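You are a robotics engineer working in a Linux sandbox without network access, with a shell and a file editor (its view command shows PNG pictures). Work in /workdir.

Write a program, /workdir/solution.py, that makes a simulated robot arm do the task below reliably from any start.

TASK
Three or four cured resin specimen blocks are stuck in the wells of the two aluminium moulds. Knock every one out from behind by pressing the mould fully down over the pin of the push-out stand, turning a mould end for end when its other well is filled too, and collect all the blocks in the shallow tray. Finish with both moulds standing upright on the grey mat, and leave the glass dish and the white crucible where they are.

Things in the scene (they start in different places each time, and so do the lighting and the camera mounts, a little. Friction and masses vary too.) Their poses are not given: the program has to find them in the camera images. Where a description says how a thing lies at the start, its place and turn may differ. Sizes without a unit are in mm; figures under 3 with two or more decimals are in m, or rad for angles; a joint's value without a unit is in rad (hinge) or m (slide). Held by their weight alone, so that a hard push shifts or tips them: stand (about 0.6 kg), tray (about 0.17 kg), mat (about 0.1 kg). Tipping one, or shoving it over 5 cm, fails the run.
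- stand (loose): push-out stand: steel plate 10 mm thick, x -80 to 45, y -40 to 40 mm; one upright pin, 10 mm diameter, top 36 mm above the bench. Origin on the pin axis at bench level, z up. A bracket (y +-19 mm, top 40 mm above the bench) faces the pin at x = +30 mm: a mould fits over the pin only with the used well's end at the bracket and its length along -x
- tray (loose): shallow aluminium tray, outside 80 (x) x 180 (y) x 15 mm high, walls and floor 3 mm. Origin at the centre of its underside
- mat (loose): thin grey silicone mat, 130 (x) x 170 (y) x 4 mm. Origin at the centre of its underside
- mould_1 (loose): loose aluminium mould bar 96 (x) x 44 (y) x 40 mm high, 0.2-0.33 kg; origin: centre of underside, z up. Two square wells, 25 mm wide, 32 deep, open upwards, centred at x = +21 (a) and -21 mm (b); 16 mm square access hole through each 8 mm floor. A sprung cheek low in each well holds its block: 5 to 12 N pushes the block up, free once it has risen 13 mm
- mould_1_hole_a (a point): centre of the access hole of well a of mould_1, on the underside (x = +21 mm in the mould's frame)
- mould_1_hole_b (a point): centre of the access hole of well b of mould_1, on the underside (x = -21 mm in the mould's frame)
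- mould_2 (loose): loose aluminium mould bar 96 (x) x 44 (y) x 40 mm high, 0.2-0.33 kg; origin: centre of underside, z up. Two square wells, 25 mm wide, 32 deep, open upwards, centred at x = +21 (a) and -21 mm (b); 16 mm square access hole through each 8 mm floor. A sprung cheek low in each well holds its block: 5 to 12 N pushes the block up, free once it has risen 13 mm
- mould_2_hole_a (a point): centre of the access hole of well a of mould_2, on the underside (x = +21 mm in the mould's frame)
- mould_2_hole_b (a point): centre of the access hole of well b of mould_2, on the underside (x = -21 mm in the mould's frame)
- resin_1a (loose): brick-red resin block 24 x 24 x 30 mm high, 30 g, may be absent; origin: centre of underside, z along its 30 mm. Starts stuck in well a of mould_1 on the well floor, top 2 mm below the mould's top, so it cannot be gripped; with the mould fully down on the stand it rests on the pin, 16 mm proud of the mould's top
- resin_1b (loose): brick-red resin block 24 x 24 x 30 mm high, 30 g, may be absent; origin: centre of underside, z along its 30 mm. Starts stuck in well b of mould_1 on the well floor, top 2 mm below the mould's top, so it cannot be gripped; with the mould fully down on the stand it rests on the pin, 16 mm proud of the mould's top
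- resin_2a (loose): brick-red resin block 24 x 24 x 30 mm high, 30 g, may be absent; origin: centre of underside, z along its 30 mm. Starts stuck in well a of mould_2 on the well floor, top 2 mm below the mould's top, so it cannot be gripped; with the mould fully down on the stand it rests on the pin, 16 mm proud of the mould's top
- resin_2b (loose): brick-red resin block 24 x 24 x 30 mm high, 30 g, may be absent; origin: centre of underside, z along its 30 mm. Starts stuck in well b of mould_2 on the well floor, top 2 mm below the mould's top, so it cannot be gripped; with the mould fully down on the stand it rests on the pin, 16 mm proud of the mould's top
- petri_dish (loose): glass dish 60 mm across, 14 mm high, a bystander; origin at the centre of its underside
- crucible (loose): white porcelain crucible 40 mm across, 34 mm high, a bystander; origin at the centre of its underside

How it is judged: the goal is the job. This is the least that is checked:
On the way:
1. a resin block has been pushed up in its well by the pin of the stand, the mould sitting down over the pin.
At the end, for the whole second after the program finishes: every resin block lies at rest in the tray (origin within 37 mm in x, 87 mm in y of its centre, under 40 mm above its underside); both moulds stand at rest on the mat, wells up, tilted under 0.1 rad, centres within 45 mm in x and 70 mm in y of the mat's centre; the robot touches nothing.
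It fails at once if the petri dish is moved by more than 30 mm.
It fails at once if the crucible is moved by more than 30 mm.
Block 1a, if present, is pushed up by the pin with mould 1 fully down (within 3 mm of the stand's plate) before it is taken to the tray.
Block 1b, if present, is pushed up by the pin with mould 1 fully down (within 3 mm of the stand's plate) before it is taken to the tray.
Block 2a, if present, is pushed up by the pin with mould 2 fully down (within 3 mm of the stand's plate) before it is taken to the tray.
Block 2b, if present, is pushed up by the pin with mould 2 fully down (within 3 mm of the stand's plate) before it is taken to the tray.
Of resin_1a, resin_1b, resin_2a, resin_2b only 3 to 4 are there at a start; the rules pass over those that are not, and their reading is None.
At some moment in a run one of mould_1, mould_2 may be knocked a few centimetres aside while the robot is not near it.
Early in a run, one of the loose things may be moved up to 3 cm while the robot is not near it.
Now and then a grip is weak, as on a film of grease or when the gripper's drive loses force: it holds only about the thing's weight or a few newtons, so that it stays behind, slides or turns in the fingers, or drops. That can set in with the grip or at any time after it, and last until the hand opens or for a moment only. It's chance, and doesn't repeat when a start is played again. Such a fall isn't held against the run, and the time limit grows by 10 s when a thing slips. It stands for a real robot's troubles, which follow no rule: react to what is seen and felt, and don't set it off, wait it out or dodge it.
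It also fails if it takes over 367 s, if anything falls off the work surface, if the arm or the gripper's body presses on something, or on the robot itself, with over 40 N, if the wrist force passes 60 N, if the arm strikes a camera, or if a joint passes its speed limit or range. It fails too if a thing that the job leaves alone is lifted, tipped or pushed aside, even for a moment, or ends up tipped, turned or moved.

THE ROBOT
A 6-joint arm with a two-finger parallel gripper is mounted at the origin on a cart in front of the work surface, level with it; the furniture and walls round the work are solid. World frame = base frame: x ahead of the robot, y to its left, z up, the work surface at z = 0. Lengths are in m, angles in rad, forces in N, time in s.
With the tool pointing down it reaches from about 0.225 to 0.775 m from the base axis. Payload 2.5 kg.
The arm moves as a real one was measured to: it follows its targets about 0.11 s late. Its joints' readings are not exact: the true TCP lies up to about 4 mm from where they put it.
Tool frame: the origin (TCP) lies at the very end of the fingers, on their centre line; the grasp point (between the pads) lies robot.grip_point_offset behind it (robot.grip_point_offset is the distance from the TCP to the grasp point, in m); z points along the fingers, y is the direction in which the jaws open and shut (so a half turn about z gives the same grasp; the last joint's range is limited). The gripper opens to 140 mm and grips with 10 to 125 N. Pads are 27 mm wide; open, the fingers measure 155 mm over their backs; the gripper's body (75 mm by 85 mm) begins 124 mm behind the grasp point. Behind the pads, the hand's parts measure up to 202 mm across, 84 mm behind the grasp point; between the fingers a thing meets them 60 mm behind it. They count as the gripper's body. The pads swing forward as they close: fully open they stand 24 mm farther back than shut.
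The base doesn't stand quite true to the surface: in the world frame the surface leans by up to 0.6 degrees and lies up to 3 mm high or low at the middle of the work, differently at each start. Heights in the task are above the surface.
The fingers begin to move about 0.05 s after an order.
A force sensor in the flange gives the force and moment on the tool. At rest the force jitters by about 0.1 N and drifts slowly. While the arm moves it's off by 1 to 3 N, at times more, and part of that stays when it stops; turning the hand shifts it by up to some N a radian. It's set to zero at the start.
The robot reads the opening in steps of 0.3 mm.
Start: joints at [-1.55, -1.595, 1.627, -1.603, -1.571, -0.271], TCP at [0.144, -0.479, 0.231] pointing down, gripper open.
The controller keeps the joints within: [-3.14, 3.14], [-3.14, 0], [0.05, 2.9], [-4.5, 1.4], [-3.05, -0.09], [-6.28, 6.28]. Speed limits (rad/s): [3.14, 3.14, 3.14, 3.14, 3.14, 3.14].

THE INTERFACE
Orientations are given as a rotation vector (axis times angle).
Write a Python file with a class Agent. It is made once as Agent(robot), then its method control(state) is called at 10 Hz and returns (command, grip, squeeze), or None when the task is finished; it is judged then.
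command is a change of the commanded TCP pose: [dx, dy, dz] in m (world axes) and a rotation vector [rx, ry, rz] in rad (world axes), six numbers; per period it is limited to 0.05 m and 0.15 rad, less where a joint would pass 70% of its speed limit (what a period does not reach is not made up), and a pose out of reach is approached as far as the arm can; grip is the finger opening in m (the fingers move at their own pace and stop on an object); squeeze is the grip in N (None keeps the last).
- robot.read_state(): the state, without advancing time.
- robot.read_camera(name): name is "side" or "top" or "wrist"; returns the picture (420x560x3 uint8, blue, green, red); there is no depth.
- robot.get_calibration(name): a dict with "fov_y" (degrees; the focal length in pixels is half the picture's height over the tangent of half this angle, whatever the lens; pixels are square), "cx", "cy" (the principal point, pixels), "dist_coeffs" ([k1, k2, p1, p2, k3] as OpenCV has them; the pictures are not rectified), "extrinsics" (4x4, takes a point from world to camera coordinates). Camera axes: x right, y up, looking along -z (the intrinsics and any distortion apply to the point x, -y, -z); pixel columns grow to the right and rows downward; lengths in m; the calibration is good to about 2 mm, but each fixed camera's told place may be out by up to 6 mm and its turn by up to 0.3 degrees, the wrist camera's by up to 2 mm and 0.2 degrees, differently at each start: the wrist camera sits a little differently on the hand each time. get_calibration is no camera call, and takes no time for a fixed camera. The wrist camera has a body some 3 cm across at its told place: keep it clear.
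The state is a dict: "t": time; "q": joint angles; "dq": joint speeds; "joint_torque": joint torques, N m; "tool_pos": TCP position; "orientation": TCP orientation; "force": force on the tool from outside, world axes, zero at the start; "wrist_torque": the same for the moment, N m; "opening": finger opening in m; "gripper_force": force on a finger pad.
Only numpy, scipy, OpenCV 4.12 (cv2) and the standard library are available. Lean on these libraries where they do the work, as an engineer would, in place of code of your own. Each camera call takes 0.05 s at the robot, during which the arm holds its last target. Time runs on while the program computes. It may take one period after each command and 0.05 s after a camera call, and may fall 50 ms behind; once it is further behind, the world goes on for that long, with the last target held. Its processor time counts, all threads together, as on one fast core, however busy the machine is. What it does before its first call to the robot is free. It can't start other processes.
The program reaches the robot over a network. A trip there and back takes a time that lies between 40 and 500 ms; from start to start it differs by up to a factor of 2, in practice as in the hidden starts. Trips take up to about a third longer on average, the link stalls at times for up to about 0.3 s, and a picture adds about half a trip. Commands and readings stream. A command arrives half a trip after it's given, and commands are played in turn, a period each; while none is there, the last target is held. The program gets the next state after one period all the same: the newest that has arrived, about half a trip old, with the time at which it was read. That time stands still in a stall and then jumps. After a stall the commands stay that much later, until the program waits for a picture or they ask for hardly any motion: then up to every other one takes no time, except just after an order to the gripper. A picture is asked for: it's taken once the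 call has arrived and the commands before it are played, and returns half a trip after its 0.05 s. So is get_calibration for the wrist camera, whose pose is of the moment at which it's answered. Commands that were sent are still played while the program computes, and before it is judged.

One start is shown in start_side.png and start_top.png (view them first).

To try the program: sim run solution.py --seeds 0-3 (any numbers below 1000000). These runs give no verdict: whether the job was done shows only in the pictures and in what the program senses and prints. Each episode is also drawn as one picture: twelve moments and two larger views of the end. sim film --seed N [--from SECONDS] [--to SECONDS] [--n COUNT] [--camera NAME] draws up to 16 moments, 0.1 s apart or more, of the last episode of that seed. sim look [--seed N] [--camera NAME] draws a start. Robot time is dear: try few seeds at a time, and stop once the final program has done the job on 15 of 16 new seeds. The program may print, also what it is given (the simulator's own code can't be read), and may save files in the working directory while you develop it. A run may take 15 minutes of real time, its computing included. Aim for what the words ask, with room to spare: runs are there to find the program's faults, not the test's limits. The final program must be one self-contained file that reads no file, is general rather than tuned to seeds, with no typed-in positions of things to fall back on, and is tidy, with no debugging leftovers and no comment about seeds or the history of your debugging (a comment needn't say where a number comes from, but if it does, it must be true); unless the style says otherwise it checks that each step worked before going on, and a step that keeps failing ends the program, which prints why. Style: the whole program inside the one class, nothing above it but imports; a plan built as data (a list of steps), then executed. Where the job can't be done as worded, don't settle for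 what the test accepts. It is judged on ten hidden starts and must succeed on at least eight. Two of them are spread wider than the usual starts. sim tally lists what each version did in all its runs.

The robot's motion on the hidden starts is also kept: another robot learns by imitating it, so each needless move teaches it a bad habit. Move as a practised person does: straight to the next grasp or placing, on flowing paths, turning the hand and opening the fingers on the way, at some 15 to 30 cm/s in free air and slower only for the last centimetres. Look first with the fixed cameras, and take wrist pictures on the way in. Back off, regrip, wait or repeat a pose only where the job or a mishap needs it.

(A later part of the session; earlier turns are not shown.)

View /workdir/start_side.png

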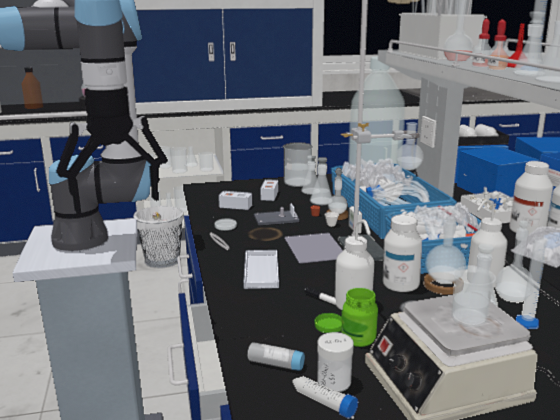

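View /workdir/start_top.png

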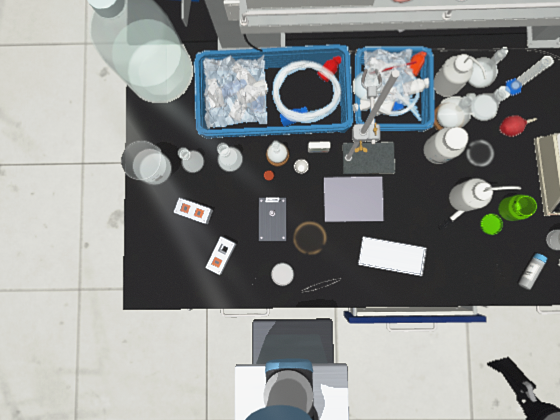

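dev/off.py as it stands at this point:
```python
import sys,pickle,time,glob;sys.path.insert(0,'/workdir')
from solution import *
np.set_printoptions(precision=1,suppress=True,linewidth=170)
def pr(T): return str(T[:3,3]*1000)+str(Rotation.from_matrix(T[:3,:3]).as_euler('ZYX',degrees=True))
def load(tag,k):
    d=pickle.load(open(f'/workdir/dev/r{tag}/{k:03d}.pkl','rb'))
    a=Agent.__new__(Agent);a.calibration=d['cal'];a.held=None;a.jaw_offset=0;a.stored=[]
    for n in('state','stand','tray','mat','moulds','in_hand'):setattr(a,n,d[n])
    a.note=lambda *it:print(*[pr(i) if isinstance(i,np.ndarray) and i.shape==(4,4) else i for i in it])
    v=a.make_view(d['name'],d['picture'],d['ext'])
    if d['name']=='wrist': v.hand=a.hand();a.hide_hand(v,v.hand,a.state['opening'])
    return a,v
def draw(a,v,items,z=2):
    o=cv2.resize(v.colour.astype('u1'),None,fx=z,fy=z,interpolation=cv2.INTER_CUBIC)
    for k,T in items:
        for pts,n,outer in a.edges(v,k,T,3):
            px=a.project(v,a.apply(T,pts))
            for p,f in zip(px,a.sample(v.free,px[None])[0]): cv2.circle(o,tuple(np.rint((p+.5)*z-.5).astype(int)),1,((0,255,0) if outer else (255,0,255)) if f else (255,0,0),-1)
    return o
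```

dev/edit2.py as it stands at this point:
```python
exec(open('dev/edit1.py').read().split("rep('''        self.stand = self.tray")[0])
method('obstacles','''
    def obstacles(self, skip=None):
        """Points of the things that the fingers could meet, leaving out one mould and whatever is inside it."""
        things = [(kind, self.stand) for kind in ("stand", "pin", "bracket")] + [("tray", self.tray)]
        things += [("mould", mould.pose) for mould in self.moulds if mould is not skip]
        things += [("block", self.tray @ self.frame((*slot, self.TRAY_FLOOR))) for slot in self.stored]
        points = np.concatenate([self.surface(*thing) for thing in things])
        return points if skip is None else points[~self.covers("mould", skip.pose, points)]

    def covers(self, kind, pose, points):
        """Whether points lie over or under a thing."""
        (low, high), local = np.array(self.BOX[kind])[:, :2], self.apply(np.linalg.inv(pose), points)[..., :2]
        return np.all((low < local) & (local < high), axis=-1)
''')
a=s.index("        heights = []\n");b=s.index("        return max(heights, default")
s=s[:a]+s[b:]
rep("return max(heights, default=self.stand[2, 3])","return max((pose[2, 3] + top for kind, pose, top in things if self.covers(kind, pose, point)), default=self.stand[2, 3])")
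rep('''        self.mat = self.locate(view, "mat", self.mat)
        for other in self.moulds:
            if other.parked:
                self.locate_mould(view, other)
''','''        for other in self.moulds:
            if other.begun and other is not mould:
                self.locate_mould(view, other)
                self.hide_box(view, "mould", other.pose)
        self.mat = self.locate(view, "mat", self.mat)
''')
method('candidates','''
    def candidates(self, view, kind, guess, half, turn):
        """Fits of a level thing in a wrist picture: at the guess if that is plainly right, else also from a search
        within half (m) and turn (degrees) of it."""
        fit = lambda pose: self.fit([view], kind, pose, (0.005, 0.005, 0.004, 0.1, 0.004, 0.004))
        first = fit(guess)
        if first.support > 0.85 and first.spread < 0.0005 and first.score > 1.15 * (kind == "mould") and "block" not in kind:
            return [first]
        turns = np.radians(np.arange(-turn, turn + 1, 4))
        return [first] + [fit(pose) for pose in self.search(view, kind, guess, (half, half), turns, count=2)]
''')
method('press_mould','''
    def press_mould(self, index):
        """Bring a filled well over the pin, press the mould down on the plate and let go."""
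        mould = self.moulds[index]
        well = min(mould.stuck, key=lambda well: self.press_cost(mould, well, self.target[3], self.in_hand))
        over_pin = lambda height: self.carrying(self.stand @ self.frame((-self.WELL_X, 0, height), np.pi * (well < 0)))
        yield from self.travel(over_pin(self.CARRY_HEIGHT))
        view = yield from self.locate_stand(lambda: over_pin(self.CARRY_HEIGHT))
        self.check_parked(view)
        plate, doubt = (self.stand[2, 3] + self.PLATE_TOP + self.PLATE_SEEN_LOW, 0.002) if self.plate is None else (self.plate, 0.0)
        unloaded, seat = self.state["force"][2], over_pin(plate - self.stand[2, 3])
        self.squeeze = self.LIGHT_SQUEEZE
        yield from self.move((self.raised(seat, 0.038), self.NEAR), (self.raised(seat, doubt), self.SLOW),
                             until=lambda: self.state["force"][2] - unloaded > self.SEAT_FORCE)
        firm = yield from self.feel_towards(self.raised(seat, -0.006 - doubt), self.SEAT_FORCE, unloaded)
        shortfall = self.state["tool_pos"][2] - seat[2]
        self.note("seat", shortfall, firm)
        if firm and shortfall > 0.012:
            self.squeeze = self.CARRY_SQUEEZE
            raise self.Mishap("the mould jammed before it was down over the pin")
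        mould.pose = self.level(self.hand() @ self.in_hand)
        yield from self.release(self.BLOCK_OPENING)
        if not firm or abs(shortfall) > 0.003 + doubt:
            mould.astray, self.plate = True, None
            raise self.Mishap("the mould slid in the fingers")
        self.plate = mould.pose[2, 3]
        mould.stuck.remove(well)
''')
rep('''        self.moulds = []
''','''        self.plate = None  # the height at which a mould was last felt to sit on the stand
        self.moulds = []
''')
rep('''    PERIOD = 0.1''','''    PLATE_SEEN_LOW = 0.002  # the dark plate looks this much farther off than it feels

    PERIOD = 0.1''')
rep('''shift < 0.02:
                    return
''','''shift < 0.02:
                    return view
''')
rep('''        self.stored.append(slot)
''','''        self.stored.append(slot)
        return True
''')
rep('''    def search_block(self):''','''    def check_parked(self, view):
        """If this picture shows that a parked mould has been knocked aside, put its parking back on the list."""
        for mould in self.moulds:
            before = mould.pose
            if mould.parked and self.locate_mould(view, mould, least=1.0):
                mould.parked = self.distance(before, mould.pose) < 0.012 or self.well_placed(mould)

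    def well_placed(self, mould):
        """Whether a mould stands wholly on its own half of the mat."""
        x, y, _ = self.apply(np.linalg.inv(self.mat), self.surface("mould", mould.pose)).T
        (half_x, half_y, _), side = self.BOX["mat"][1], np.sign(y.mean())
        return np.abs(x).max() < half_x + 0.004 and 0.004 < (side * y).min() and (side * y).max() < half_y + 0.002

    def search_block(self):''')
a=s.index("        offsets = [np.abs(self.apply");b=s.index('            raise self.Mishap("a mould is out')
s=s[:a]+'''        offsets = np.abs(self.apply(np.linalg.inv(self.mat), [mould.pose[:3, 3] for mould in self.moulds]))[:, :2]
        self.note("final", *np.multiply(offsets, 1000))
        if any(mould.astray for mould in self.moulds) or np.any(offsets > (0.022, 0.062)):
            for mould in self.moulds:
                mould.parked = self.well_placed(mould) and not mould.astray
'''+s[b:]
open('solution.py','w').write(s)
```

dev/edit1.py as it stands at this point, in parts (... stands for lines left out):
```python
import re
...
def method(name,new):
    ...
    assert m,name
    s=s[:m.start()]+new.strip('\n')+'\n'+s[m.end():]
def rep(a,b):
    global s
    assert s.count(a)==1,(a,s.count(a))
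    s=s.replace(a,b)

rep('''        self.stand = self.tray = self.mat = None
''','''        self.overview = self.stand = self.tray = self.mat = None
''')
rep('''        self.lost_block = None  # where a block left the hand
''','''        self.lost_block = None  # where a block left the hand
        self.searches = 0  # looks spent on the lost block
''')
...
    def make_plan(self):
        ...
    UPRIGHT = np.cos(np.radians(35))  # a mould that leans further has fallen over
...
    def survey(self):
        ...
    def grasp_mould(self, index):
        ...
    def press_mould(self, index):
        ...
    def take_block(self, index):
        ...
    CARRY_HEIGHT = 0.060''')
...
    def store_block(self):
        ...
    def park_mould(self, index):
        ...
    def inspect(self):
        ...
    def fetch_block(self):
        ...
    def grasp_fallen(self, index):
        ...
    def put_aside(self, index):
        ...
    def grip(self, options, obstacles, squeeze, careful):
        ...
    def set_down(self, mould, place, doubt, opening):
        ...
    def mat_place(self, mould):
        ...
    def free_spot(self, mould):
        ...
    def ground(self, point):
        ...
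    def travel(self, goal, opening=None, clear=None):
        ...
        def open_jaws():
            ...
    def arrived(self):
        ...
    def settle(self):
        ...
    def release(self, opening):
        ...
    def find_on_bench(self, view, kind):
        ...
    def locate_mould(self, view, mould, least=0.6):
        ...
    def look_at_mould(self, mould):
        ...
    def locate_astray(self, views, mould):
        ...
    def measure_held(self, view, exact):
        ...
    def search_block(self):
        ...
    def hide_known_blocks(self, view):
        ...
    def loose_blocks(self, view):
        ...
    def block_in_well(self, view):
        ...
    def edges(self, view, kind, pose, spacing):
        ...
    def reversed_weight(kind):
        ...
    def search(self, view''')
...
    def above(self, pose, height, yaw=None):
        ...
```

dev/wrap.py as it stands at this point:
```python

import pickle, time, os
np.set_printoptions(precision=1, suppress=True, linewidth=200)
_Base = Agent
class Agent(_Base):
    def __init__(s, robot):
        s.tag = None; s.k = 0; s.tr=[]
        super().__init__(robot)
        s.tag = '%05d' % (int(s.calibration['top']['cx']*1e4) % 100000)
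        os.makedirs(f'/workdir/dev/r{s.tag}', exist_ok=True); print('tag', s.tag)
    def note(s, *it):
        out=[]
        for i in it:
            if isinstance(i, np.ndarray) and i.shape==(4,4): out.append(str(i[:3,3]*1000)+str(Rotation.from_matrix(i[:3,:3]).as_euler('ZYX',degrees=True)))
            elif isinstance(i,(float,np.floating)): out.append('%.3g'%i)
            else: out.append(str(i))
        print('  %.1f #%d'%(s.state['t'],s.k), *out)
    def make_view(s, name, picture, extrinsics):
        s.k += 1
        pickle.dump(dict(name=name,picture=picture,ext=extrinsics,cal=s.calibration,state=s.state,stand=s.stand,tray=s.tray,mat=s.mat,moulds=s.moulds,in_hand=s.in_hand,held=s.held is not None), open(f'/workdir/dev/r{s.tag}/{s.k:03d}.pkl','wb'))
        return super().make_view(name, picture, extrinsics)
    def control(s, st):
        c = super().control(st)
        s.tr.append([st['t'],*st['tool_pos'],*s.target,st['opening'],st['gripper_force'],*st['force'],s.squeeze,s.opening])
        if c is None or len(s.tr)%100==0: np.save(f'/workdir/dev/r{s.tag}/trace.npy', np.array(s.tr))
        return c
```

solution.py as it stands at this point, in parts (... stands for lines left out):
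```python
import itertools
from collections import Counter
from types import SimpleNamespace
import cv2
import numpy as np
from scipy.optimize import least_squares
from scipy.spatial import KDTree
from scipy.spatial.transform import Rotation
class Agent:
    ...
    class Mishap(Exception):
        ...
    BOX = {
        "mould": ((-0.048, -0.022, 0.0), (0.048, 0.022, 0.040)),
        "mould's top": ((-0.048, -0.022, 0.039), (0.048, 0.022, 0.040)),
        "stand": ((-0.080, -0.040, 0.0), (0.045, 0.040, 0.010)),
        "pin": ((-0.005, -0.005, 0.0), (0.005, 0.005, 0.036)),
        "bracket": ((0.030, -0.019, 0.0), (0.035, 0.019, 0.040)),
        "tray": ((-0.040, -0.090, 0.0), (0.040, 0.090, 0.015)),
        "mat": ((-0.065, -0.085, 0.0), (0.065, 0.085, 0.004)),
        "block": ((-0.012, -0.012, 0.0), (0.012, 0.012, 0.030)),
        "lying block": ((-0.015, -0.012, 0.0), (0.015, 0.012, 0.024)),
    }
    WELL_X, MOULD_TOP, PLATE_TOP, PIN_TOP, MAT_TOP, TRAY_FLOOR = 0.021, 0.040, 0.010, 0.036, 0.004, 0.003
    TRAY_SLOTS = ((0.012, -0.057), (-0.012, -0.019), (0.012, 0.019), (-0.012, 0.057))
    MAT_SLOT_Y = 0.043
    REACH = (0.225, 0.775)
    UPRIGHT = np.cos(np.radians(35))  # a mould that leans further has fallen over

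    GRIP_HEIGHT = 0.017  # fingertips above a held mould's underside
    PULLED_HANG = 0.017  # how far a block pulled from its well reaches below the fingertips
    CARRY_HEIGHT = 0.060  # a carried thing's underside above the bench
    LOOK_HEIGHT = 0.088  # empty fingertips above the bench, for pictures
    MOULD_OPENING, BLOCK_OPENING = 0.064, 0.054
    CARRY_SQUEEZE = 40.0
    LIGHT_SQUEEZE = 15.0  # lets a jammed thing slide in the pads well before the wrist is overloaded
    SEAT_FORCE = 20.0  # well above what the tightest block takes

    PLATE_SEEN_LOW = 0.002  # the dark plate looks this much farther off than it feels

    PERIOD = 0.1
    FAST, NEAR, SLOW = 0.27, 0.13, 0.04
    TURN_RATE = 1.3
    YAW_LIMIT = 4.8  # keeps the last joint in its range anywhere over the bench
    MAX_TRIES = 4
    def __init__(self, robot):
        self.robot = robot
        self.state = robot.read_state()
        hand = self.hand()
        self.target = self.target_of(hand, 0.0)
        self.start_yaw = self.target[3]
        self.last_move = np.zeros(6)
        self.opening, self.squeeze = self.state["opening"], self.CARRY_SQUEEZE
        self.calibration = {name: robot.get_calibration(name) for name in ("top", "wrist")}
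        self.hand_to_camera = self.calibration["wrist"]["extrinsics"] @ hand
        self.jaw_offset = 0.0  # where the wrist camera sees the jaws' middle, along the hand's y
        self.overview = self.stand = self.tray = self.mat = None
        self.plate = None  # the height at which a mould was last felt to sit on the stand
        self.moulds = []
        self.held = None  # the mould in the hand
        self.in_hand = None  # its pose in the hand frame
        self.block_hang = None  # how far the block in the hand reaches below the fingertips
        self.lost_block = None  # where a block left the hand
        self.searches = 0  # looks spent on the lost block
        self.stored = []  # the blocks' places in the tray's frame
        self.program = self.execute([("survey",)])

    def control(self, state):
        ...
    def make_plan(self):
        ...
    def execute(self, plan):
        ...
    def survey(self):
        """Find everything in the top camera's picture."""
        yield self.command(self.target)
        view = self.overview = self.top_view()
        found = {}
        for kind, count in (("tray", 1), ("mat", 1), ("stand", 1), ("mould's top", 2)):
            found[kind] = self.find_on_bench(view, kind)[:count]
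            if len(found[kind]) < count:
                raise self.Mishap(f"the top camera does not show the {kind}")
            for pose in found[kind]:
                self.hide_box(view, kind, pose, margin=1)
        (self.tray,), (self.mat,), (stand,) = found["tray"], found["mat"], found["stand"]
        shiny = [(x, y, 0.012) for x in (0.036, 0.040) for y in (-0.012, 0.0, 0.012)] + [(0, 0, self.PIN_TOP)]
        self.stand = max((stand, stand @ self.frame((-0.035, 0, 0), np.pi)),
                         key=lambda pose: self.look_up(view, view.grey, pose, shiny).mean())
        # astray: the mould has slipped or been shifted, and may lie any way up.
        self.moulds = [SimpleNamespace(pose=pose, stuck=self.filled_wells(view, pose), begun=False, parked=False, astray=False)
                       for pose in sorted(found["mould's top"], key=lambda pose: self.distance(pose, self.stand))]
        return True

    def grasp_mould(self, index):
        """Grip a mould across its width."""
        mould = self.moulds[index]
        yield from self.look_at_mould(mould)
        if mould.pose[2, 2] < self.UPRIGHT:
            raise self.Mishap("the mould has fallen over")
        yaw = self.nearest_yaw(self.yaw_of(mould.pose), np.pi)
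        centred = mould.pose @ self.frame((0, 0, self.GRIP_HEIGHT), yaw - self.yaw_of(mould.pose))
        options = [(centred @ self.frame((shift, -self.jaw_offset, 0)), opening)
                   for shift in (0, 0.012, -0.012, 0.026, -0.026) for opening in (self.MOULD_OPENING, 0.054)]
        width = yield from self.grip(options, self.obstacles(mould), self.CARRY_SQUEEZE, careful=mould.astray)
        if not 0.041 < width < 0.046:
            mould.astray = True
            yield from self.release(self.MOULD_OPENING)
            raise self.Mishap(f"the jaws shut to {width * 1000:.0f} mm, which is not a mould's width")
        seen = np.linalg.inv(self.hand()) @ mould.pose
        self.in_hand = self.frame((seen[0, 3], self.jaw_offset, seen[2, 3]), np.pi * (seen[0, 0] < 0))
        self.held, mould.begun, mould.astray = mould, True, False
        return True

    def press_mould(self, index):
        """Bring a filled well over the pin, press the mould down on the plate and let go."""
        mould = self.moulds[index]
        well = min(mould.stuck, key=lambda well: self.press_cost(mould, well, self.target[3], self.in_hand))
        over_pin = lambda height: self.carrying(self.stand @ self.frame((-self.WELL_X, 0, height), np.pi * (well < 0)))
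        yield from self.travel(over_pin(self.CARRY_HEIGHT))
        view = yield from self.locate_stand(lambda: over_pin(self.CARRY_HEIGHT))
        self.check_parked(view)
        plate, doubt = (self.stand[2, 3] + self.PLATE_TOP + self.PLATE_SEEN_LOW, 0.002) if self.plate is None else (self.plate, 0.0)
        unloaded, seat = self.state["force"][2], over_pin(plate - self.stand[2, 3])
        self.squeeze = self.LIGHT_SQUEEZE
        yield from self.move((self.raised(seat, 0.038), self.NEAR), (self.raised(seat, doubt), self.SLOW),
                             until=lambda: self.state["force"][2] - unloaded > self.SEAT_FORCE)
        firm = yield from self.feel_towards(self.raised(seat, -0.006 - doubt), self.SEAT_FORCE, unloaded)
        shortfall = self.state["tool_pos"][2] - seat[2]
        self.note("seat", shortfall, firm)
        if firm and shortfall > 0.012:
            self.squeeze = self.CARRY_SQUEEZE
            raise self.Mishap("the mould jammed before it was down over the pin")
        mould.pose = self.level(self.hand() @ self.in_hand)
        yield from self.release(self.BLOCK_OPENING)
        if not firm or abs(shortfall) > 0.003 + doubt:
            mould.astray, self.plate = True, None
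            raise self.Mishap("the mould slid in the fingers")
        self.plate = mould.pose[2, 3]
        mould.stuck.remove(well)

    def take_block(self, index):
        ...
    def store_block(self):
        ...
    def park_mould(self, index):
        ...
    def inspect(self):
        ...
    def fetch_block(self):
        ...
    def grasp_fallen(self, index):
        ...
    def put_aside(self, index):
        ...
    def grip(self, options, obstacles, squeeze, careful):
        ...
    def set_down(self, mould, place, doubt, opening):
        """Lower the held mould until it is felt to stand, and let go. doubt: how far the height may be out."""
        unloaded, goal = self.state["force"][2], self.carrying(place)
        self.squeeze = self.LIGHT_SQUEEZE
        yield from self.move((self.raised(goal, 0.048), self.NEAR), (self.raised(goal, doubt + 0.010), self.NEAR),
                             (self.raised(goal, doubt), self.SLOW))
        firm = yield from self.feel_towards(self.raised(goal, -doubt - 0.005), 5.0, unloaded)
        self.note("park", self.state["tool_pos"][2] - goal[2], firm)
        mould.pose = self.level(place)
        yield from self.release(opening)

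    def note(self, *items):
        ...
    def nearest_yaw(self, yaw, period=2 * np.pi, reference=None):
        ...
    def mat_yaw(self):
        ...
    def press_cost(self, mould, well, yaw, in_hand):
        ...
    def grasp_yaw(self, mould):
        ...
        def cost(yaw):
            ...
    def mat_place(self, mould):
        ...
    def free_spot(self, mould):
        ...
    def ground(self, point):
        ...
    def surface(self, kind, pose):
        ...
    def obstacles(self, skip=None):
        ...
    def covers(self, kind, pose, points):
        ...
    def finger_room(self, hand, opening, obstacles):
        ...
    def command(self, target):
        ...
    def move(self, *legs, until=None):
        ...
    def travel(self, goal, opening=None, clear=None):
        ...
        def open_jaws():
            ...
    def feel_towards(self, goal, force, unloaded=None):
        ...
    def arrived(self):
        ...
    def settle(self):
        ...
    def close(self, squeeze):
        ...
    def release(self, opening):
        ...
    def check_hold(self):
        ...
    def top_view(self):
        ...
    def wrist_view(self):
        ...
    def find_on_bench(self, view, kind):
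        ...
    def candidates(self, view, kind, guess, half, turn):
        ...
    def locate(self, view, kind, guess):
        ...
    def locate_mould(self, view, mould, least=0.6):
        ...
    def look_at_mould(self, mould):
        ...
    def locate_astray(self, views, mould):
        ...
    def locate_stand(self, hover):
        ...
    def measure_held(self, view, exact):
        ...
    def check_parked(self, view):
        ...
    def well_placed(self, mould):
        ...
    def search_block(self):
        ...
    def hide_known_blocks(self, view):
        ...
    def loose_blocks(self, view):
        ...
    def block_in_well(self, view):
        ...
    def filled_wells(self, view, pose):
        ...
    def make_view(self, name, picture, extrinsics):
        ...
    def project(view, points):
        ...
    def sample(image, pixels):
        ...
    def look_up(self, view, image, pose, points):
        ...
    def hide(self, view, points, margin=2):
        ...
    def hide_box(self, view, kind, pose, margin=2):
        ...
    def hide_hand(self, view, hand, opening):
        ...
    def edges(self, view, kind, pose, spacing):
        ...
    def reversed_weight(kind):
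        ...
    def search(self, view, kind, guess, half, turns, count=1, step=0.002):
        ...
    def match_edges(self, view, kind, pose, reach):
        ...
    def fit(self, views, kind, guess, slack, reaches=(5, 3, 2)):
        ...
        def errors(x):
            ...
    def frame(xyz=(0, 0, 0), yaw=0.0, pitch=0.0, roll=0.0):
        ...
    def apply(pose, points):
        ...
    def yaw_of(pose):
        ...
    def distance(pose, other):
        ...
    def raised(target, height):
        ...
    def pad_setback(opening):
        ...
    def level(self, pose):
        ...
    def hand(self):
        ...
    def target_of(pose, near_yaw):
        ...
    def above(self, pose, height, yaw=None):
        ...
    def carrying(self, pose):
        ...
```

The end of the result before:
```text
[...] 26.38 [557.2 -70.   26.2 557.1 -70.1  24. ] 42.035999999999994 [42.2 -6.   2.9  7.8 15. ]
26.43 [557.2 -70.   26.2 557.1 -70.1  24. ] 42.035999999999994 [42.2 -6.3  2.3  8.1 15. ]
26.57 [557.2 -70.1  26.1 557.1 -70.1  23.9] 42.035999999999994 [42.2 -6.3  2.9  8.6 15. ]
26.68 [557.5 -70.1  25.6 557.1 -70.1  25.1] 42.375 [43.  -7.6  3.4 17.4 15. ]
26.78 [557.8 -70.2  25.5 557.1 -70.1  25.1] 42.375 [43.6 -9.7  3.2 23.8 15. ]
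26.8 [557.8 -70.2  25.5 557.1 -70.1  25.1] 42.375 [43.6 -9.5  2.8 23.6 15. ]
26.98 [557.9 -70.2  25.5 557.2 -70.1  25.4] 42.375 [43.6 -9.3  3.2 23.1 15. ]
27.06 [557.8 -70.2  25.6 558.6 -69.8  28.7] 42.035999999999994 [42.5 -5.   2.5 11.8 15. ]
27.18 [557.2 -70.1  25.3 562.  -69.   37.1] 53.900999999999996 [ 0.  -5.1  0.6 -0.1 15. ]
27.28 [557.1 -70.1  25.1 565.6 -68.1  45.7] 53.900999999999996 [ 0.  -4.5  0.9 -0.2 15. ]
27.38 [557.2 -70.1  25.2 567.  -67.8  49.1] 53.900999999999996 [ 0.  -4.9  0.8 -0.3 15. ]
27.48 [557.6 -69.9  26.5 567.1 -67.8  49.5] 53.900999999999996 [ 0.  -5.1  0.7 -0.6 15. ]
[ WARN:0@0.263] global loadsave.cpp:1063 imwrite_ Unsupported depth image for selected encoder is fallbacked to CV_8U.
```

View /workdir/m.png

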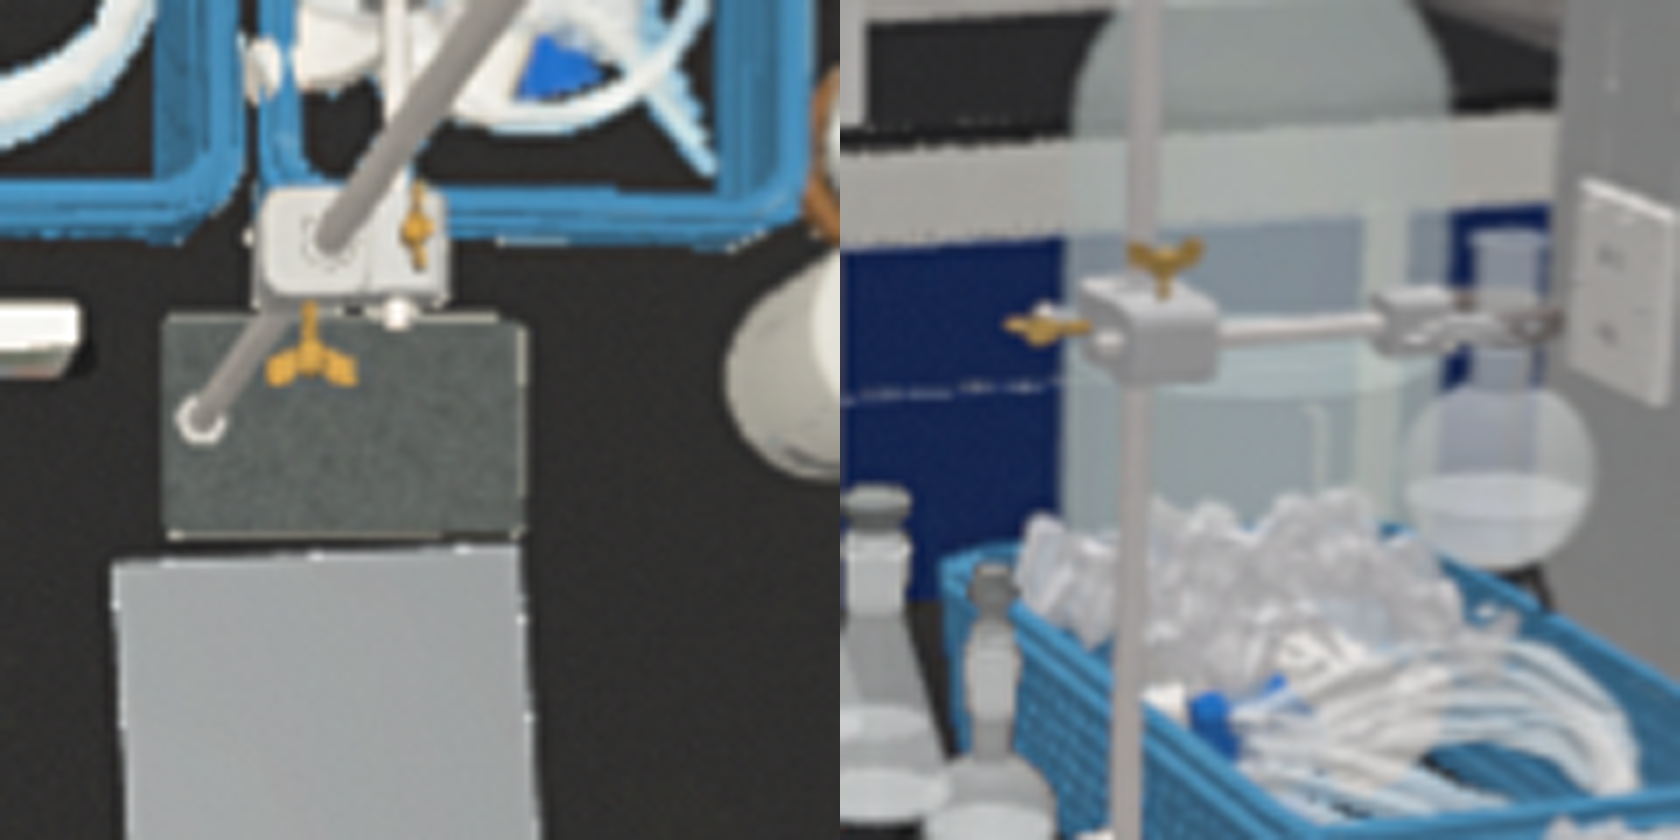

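```bash
cd /workdir; cat > dev/edit3.py <<'E'
exec(open('dev/edit1.py').read().split("rep('''        self.stand = self.tray")[0])
rep('''    CARRY_SQUEEZE = 40.0
    LIGHT_SQUEEZE = 15.0  # lets''','''    FIRM_SQUEEZE = 40.0
    LIGHT_SQUEEZE = 16.0  # lets''')
rep('self.state["opening"], self.CARRY_SQUEEZE','self.state["opening"], self.LIGHT_SQUEEZE')
rep('''        width = yield from self.grip(options, self.obstacles(mould), self.CARRY_SQUEEZE, careful=mould.astray)''',
'''        squeeze = self.LIGHT_SQUEEZE + 6 * (mould.slides > 1)
        width = yield from self.grip(options, self.obstacles(mould), squeeze, careful=mould.astray)''')
rep("parked=False, astray=False)","parked=False,\n                                       astray=False, slides=0)")
rep("mould.astray, self.plate = True, None","mould.astray, mould.slides, self.plate = True, mould.slides + 1, None")
rep("            self.squeeze = self.CARRY_SQUEEZE\n","")
s=s.replace("        self.squeeze = self.LIGHT_SQUEEZE\n","")
rep("self.CARRY_SQUEEZE","self.FIRM_SQUEEZE")
rep("= 0.064, 0.054","= 0.062, 0.054")
open('solution.py','w').write(s)
E
python3 dev/edit3.py; cat solution.py dev/wrap.py > dev/run.py; sim run dev/run.py --seeds 2-4
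```

```text
seed 2: ran (67.84 s, 1.69 s of it while the program computed)
  peaks (forces smoothed over 0.04 s; joint_speed as a share of its limit): {'wrist_N': 30.33, 'joint_speed': 0.5}
  printed:
    tag 35499
      5.4 #2 mould 1 1.34 0.463 [552.8 214.8  -1.7][-34.7   0.   -0. ]
      10.7 #3 held 0.962 1.53 0.406 [ -0.2  -0.3 -18.6][-0.   0.1 -0. ]
      10.7 #3 stand 1 0.000312 0 [ 505.5 -106.7   -5.5][-41.5  -0.   -0. ]
      13.3 #3 seat -0.00163 True
      16.8 #4 tray 0.752 0.000158 [ 432.3 -275.1   -4.7][-10.   0.  -0.]
      18.0 #4 store [-1.9 -0.6 -0.5] 18.1
      20.6 #5 mould 0.993 1.4 0.428 [490.1 -92.8   5.9][138.5   0.   -0. ]
      24.4 #6 held 0.991 1.58 0.394 [ -0.6  -0.4 -18.4][ 0.   0.1 -0. ]
      24.4 #6 mat 1 0.00017 [ 571.1 -308.3   -6.4][-4. -0. -0.]
      26.6 #6 park -0.00146 True
      30.5 #7 mould 1 1.5 0.433 [424.2 257.6  -1.4][-19.1  -0.    0. ]
      34.8 #8 held 0.99 1.67 0.412 [ -0.8  -0.3 -18.5][179.9  -0.2   0. ]
      34.8 #8 stand 1 0.000216 0 [ 505.4 -106.9   -6.9][-42.  -0.  -0.]
      34.8 #8 mould 0.5 0.483 0.403 [ 557.1 -351.5   -2.3][175.4   0.   -0. ]
      37.0 #8 seat -1.09e-05 True
      40.5 #9 tray 0.906 0.000162 [ 431.2 -274.5   -5.1][-10.3  -0.    0. ]
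      41.5 #9 store [-1.5 -1.3 -0.8] 18.1
      44.1 #10 mould 1 1.48 0.439 [490.4 -93.1   5.5][-41.9  -0.    0. ]
      49.1 #11 held 0.934 1.56 0.383 [ -0.6  -0.5 -17.8][-179.9   -0.1    0. ]
      49.1 #11 stand 0.901 0.000249 0 [ 500.6 -103.5   -7.7][-41.9   0.   -0. ]
      49.1 #11 mould 0.641 0.635 0.398 [ 550.8 -362.6   -1.6][162.7  -0.    0. ]
      51.4 #11 seat -0.000419 True
      54.7 #12 tray 0.891 0.000174 [ 428.8 -274.7   -5.9][-9.8  0.   0. ]
      55.8 #12 store [ 0.3  1.2 -0.2] 18
      59.4 #13 mould 0.855 1.31 0.403 [488.5 -91.2   6.6][138.4   0.    0. ]
      62.8 #14 held 1 1.58 0.41 [ -0.6  -0.4 -18.9][-0.2 -0.  -0. ]
      62.8 #14 mould 0.368 0.75 0.414 [ 560.3 -352.1   -1.4][174.1   0.    0. ]
      62.8 #14 mat 1 0.000179 [ 571.6 -308.3   -7.8][-3.8  0.   0. ]
      64.6 #14 park 0.000834 True
      66.3 #15 mould 0.471 0.7 0.401 [ 559.8 -352.3   -1.4][173.   0.   0.]
      66.3 #15 mould 1 1.43 0.394 [ 567.  -265.3   -3.2][176.1   0.   -0. ]
      66.3 #15 final [ 8.9 44.7] [ 7.5 42.6]
    Done: 3 blocks in the tray, both moulds on the mat.
seed 3: ran (85.82 s, 2.05 s of it while the program computed)
  peaks (forces smoothed over 0.04 s; joint_speed as a share of its limit): {'wrist_N': 28.21, 'joint_speed': 0.52}
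  printed:
    tag 35499
      5.2 #2 mould 1 1.32 0.347 [628.7 207.2  -3.2][-68.8   0.1   0. ]
      9.0 #3 held 1 1.33 0.361 [ -0.2   0.  -18.5][0.  0.2 0. ]
      9.0 #3 stand 0.882 0.00037 0 [545.  -72.2  -5.5][-17.6   0.    0. ]
      11.5 #3 seat -0.00259 True
      15.6 #4 tray 0.989 0.000216 [ 428.5 -395.9   -6. ][-4.2  0.   0. ]
      16.6 #4 store [-1.6 -0.2 -1.7] 17.9
      19.5 #5 mould 1 1.36 0.315 [525.8 -65.9   4.2][-17.6   0.    0. ]
      24.5 #6 held 1 1.39 0.355 [  0.2   0.1 -17.4][0.  0.1 0. ]
      24.5 #6 stand 0.663 0.000412 0 [546.5 -73.   -7.2][-17.4  -0.    0. ]
      25.3 #7 held 1 1.41 0.357 [  0.2   0.1 -17.4][0.  0.1 0. ]
      25.3 #7 stand 0.66 0.000328 0 [546.6 -73.   -7.6][-17.4  -0.    0. ]
      26.2 #8 held 1 1.38 0.358 [  0.2   0.1 -17.4][0.  0.1 0.1]
      26.2 #8 stand 0.69 0.000355 0 [546.6 -73.1  -8.2][-17.5   0.    0. ]
    26.6 s, press_mould: the wrist camera does not show the stand clearly
      27.4 #9 held 1 1.4 0.359 [  0.2   0.2 -17.4][0.  0.1 0.1]
      27.4 #9 stand 0.71 0.000349 0 [546.7 -73.1  -8.7][-17.5   0.    0. ]
      29.3 #9 seat -0.000225 True
      33.1 #10 tray 0.964 0.000164 [ 428.2 -395.9   -6.9][-4.4 -0.  -0. ]
      34.1 #10 store [ 0.4 -2.1 -1.1] 18.1
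      36.9 #11 mould 0.899 1.27 0.306 [526.5 -57.5   2.7][151.4   0.   -0.1]
      40.8 #12 held 0.991 1.48 0.416 [ -0.3   0.1 -16.2][ 0.   0.3 -0. ]
      40.8 #12 mat 0.988 0.000209 [ 576.9 -302.5   -6.6][-5.3 -0.  -0. ]
      42.7 #12 park -0.000772 True
      46.4 #13 mould 1 1.38 0.345 [494.8 254.4  -3.9][53.5 -0.  -0. ]
      50.5 #14 held 0.962 1.25 0.348 [ -0.4   0.  -18.5][180.   -0.3  -0. ]
      50.5 #14 stand 0.862 0.000348 0 [544.7 -70.5  -8.9][-17.1   0.    0. ]
      50.5 #14 mould 0.855 0.855 0.402 [ 567.5 -343.9   -2.6][174.5  -0.   -0. ]
      52.6 #14 seat 7.59e-05 True
      56.2 #15 tray 0.858 0.00019 [ 428.8 -394.8   -7.4][-4.3  0.   0. ]
      57.3 #15 store [-1.2  0.1 -1.3] 18
      59.9 #16 mould 1 1.36 0.335 [525.4 -64.4   4.1][162.9   0.   -0. ]
      64.8 #17 held 1 1.42 0.361 [  0.2   0.1 -17.2][-180.   -0.   -0.]
      64.8 #17 stand 0.684 0.000426 0 [546.2 -71.4  -7.9][-17.   0.   0.]
      65.6 #18 held 1 1.42 0.364 [  0.2   0.1 -17.2][-180.   -0.   -0.]
      65.6 #18 stand 0.7 0.000348 0 [546.4 -71.1  -8. ][-16.9  -0.    0. ]
      66.5 #19 held 1 1.41 0.362 [  0.2   0.1 -17.1][-180.   -0.   -0.]
      66.5 #19 stand 0.68 0.000323 0 [546.4 -71.   -8.8][-16.9  -0.    0. ]
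    66.9 s, press_mould: the wrist camera does not show the stand clearly
      67.9 #20 held 1 1.43 0.364 [  0.2   0.1 -17.2][-180.    -0.    -0.1]
      67.9 #20 stand 0.67 0.000348 0 [546.2 -71.2  -7.6][-16.9   0.    0. ]
      68.7 #21 held 1 1.42 0.364 [  0.2   0.2 -17.1][-180.    -0.    -0.1]
      68.7 #21 stand 0.74 0.000314 0 [546.3 -71.1  -8.7][-17.  -0.   0.]
      68.7 #21 mould 0.969 1.42 0.397 [ 566.8 -345.8   -2.5][174.4   0.    0.1]
      70.8 #21 seat -0.000123 True
      74.5 #22 tray 0.924 0.000232 [ 428.5 -396.    -7.1][-4.5 -0.1  0. ]
      75.5 #22 store [-0.7 -2.4 -0.5] 18
      78.0 #23 mould 0.985 1.37 0.314 [527.1 -65.6   4.3][-16.9  -0.1  -0. ]
      81.3 #24 held 1 1.5 0.382 [  0.1   0.2 -17.3][-179.9   -0.2    0. ]
      81.3 #24 mould 0.922 0.695 0.526 [ 565.1 -344.1    7.9][174.5   0.   -0.1]
      81.3 #24 mat 1 0.00023 [ 577.7 -302.5   -7.2][-5.3 -0.   0. ]
      82.6 #24 park 0.00395 True
      84.3 #25 mould 0.933 0.731 0.516 [ 564.4 -342.6   16.2][174.5   0.   -0.1]
      84.3 #25 mould 0.914 1.21 0.348 [ 574.6 -259.6   -3.9][-5.2 -0.   0. ]
      84.3 #25 final [ 9.6 41.2] [ 7.  42.4]
    Done: 4 blocks in the tray, both moulds on the mat.
seed 4: ran (71.74 s, 1.77 s of it while the program computed)
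  peaks (forces smoothed over 0.04 s; joint_speed as a share of its limit): {'wrist_N': 27.61, 'joint_speed': 0.53}
  printed:
    tag 35499
      5.3 #2 mould 1 1.36 0.393 [610.5 193.2  -2.1][-85.1   0.   -0. ]
      9.6 #3 held 0.926 1.44 0.407 [  0.9  -0.  -17.1][ 0.3  0.3 -0. ]
      9.6 #3 stand 1 0.00037 0 [548.1  70.   -2.6][ 0.7 -0.  -0. ]
      12.1 #3 seat -0.000769 True
      16.7 #4 tray 0.628 0.000205 [ 418.5 -374.5    0.3][-7.8 -0.   0. ]
      17.9 #4 store [ 2.1  5.  -0.5] 17.8
      21.3 #5 mould 0.934 1.13 0.453 [528.1  69.6   9.7][-179.5    0.    -0. ]
      25.5 #6 held 1 1.55 0.357 [ -0.3   0.  -18.8][-0.  -0.1  0. ]
      25.5 #6 mat 1 0.000188 [ 597.6 -217.7   -2.6][ 0.  0. -0.]
      27.3 #6 park 0.00035 True
      31.4 #7 mould 1 1.51 0.435 [484.6 418.1  -2. ][45.9 -0.   0. ]
      36.2 #8 held 0.792 1.36 0.396 [ -0.1  -0.2 -18.1][179.8  -0.2  -0. ]
      36.2 #8 stand 0.916 0.00026 0 [546.6  70.8  -5.9][1.3 0.  0. ]
      36.2 #8 mould 0 0 0 [ 589.6 -260.7    1.4][-180.    0.    0.]
      38.6 #8 seat -0.000979 True
      43.0 #9 tray 0.859 0.000146 [ 417.4 -373.9    0.1][-7.1  0.  -0. ]
      44.2 #9 store [ 3.7 -0.5 -0.3] 17.7
      47.3 #10 mould 0.985 1.28 0.448 [526.   70.9   8.1][-178.5   -0.     0. ]
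      52.4 #11 held 0.935 1.14 0.409 [  0.   -0.1 -16.4][-179.6   -0.5    0. ]
      52.4 #11 stand 1 0.000246 0 [548.5  70.3  -4.7][0.8 0.  0. ]
      52.4 #11 mould 0 0 0 [ 589.6 -260.7    1.4][-180.    0.    0.]
      54.1 #11 seat 0.00109 True
      58.5 #12 tray 0.93 0.000148 [ 419.1 -374.4    0.5][-7.2  0.   0. ]
      59.6 #12 store [ 2.4  4.5 -0.5] 17.9
      62.8 #13 mould 0.95 1.13 0.437 [527.4  70.   10.7][ 0.8 -0.   0. ]
      66.6 #14 held 0.991 1.53 0.353 [ -0.4  -0.  -20.2][-180.     0.2    0. ]
      66.6 #14 mould 0.712 0.594 0.515 [ 587.8 -260.8   10.4][-179.7   -0.    -0. ]
      66.6 #14 mat 0.989 0.000171 [ 597.9 -217.7   -2.7][ 0.3 -0.  -0. ]
      68.5 #14 park -5e-05 True
      70.2 #15 mould 0.814 1.03 0.42 [ 588.4 -260.8    2.6][-179.9   -0.     0. ]
      70.2 #15 mould 0.969 1.39 0.352 [ 590.1 -175.     0.9][ 0.3  0.  -0. ]
      70.2 #15 final [ 9.8 43.1] [ 7.6 42.8]
    Done: 3 blocks in the tray, both moulds on the mat.
seed 2 drawn, picture: /workdir/pics/film_9_2.png
seed 3 drawn, picture: /workdir/pics/film_9_3.png
seed 4 drawn, picture: /workdir/pics/film_9_4.png
3 run
```

```bash
cd /workdir; sed -i "s/s.calibration\['top'\]\['cx'\]\*1e4/abs(s.calibration['top']['extrinsics'][0,3])*1e7/" dev/wrap.py; cat > dev/t7.py <<'E'
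from off import *
o=[]
a,v=load('35499',17);a.held=a.moulds[1];a.measure_held(v,True);b=max(a.candidates(v,'stand',a.stand,.045,24),key=lambda f:f.score);o.append(draw(a,v,[('stand',b.pose)],4)[500:1350,850:1450])
for k in (25,14,15):
  a,v=load('35499',k);a.held=a.moulds[1] if k==14 else None
  if k==14:a.measure_held(v,False)
  m=a.moulds[0];print(pr(m.pose))
  for f in a.candidates(v,'mould',m.pose,.06,60):print(k,f.support,f.score,pr(f.pose))
  a.locate_mould(v,m,0);o.append(draw(a,v,[('mould',m.pose)],4)[500:1350,550:1150])
cv2.imwrite('m.png',np.hstack(o))
E
python3 dev/t7.py
```

View /workdir/m.png

View /workdir/pics/film_9_3.png

```text
held 1.0 1.4246666666666667 0.3609030640612181 [  0.2   0.1 -17.2][-180.   -0.   -0.]
[ 565.1 -344.1    7.9][174.5   0.    0. ]
25 0.9333333333333333 0.7306666666666668 [ 564.4 -342.6   16.2][174.5   0.   -0.1]
25 0.9238095238095239 0.7211428571428573 [ 564.3 -342.6   16.2][174.5   0.   -0.1]
25 0.8596491228070176 0.6436491228070176 [ 555.3 -341.8   16.2][174.4   0.   -0.1]
mould 0.9333333333333333 0.7306666666666668 0.5158696407039258 [ 564.4 -342.6   16.2][174.5   0.   -0.1]
held 0.9905660377358491 1.5278993710691826 0.35337903204567306 [ -0.4  -0.  -20.2][-180.     0.2    0. ]
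[ 589.6 -260.7    1.4][-180.    0.    0.]
14 0.711864406779661 0.593864406779661 [ 587.8 -260.8   10.4][-179.7   -0.    -0. ]
14 0.6837606837606838 0.5637606837606838 [ 587.9 -260.9   10.1][-179.7   -0.    -0. ]
14 0.6538461538461539 0.5278461538461539 [ 576.2 -260.    12.5][-179.6   -0.    -0.1]
mould 0.711864406779661 0.593864406779661 0.5146695864209547 [ 587.8 -260.8   10.4][-179.7   -0.    -0. ]
[ 589.6 -260.7    1.4][-180.    0.    0.]
15 0.8137254901960784 1.0290588235294118 [ 588.4 -260.8    2.6][-179.9   -0.     0. ]
15 0.6161616161616161 0.4074949494949495 [ 595.9 -266.3    0. ][-179.7    0.     0. ]
15 0.8672566371681416 0.6425899705014749 [ 581.6 -270.4  -10.2][-179.9    0.     0.1]
mould 0.8137254901960784 1.0290588235294118 0.41991899065991334 [ 588.4 -260.8    2.6][-179.9   -0.     0. ]
```

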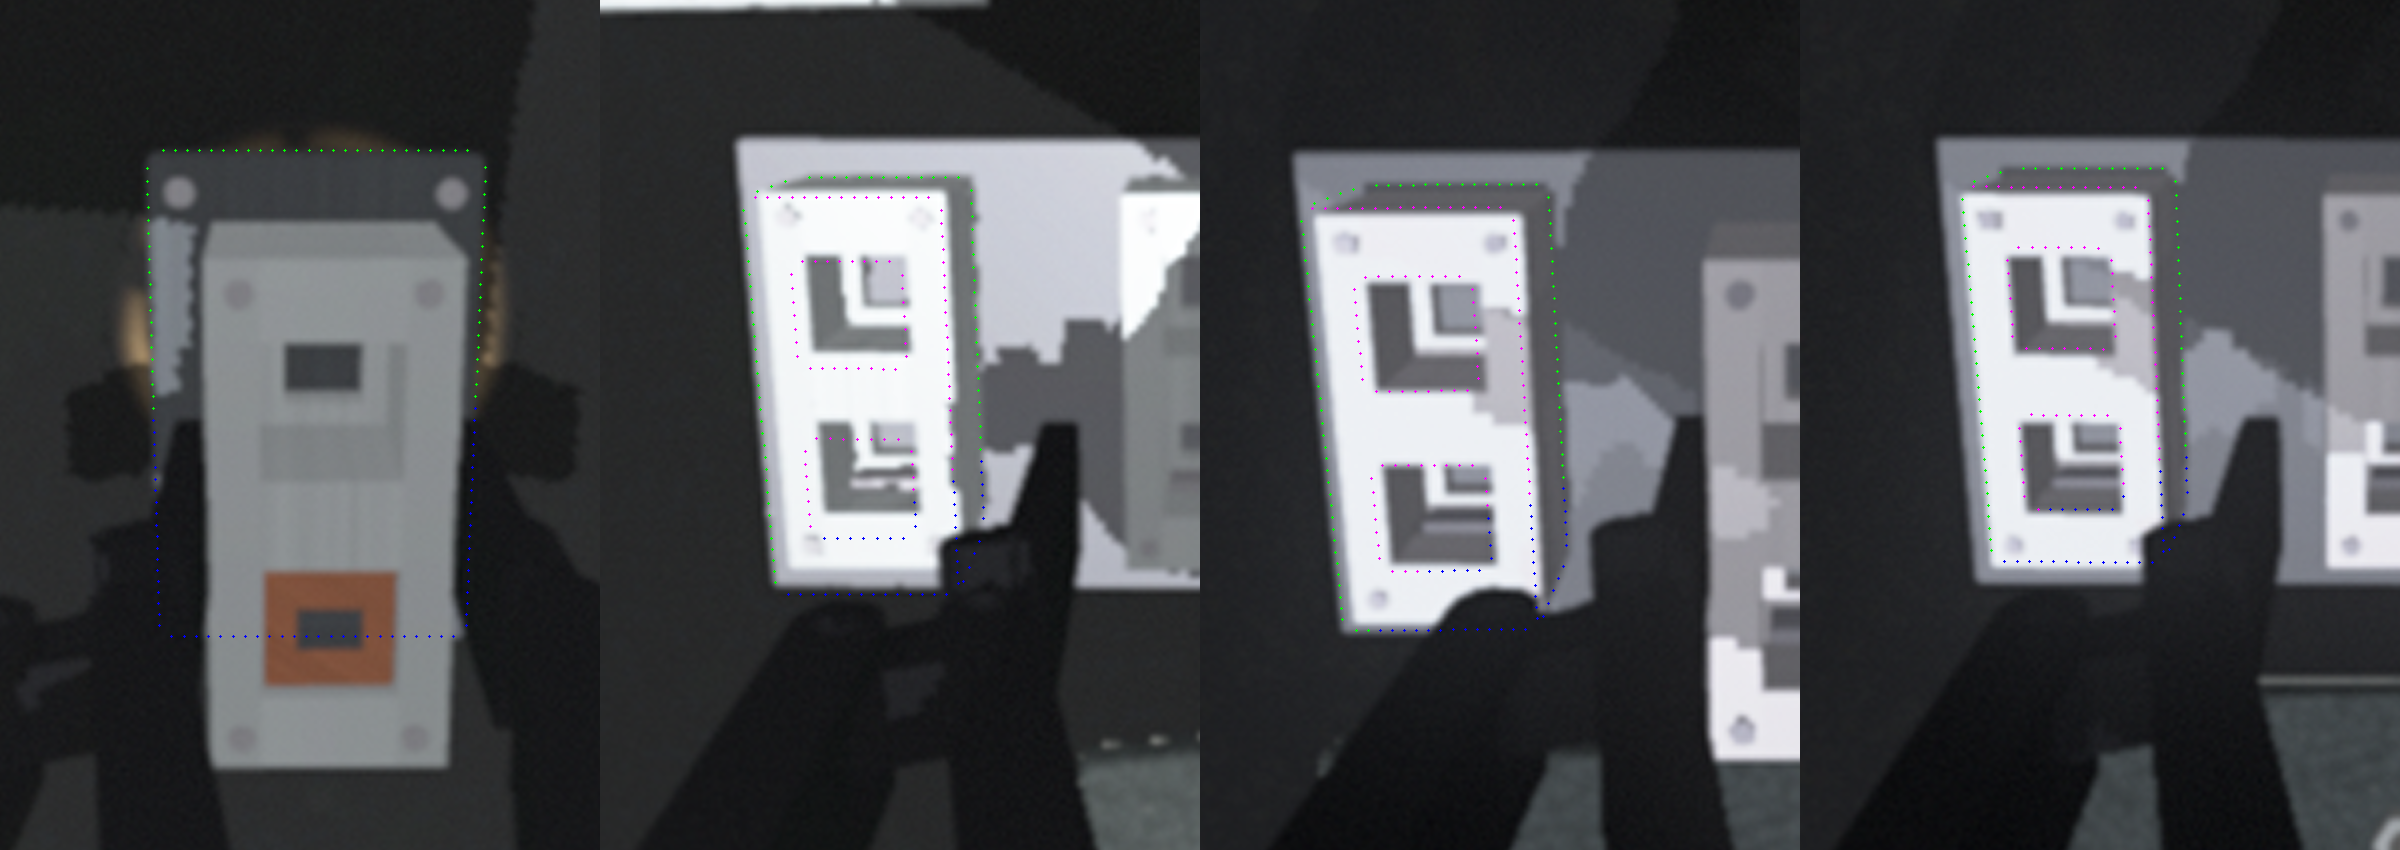

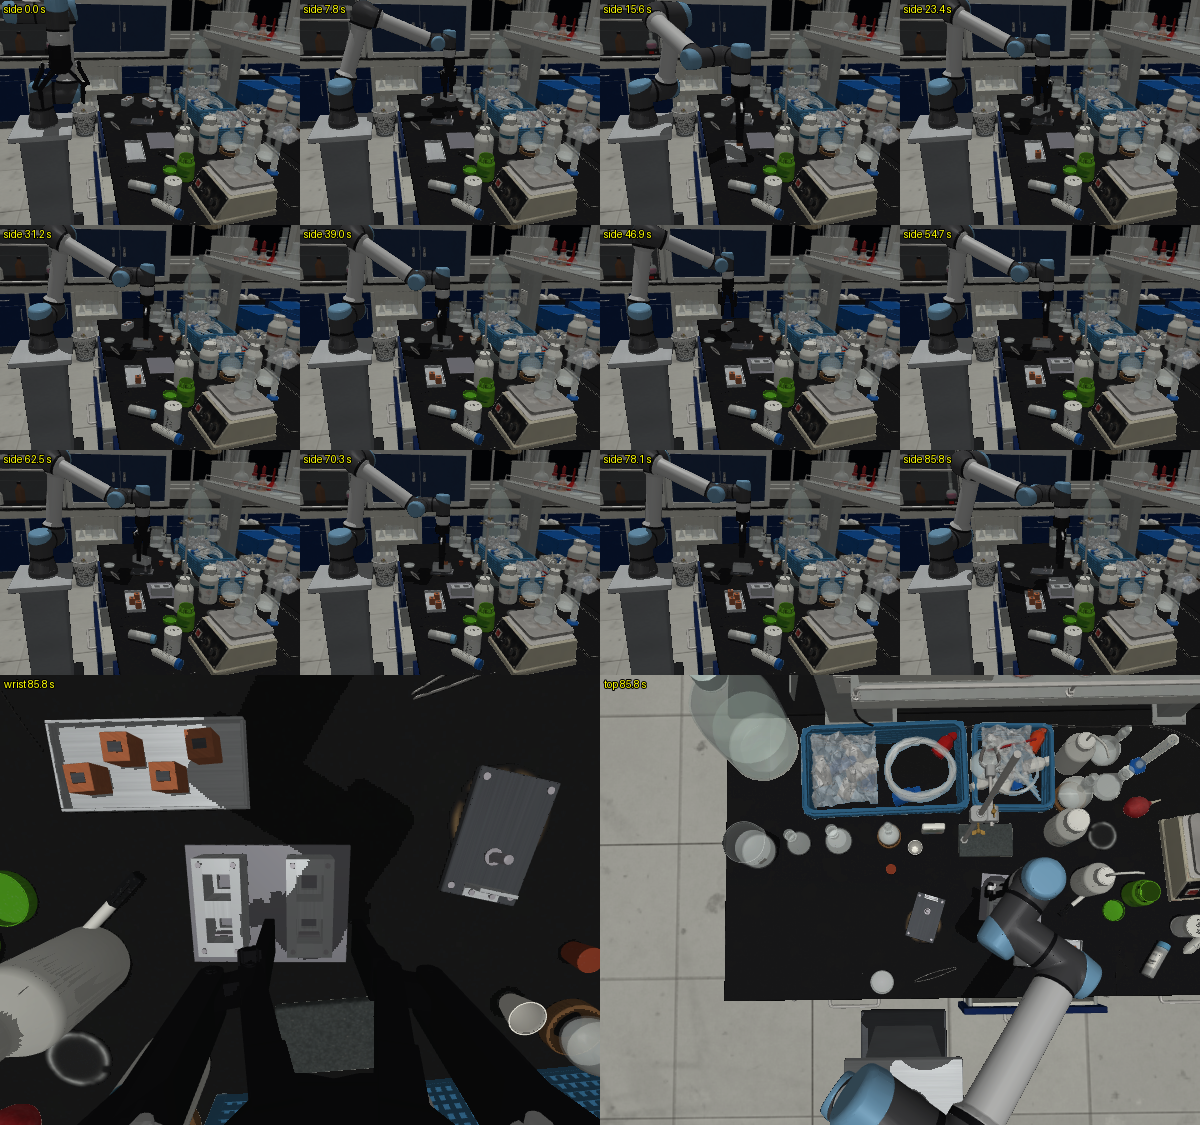

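```bash
cd /workdir; cat > dev/t8.py <<'E'
from off import *
a,_=load('35499',1)
for n,x in(('standA',.55),('standB',.555),('e_onstand',.555)):
    im,c,st=pickle.load(open(f'dev/{n}_wrist.pkl','rb'));a.calibration['wrist']=c;a.state=st;v=a.make_view('wrist',im,c['extrinsics']);a.hide_hand(v,a.hand(),st['opening'])
    f=a.fit([v],'stand',a.frame((x,.038,0),.166),(.005,.005,.005,.1,.004,.004));print(pr(f.pose),f.support)
    for sx in(.038,-.073):
        for sy in(.033,-.033):
            g=np.stack(np.meshgrid(np.arange(-.006,.00601,.0002)+sx,np.arange(-.006,.00601,.0002)+sy,[.0105]),-1).reshape(-1,3)
            val=a.look_up(v,v.grey,f.pose,g);m=val>(np.percentile(val,30)+np.percentile(val,90))/2
            print('  ',g[m].mean(0)*1000,round(np.sqrt(m.sum()*.04/np.pi),2))
E
python3 dev/t8.py
```

```text
[550.2  37.7  -3. ][ 9.6 -0.   0. ] 1.0
   [36.8 32.2 10.5] 3.91
   [ 36.7 -32.5  10.5] 3.77
   [-71.8  32.2  10.5] 3.69
   [-70.9 -31.   10.5] 3.96
[555.   38.4  -2.5][9.5 0.  0. ] 0.8757062146892656
   [36.1 32.3 10.5] 3.76
   [ 36.  -32.3  10.5] 3.79
   [-71.8  32.4  10.5] 3.88
   [-71.6 -30.8  10.5] 3.9
[555.6  38.6  -2.1][9.5 0.  0. ] 0.8580246913580247
   [36.7 31.1 10.5] 4.76
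   [ 36.2 -32.1  10.5] 4.01
   [-71.6  32.4  10.5] 4.16
   [-71.5 -30.8  10.5] 4.48
```

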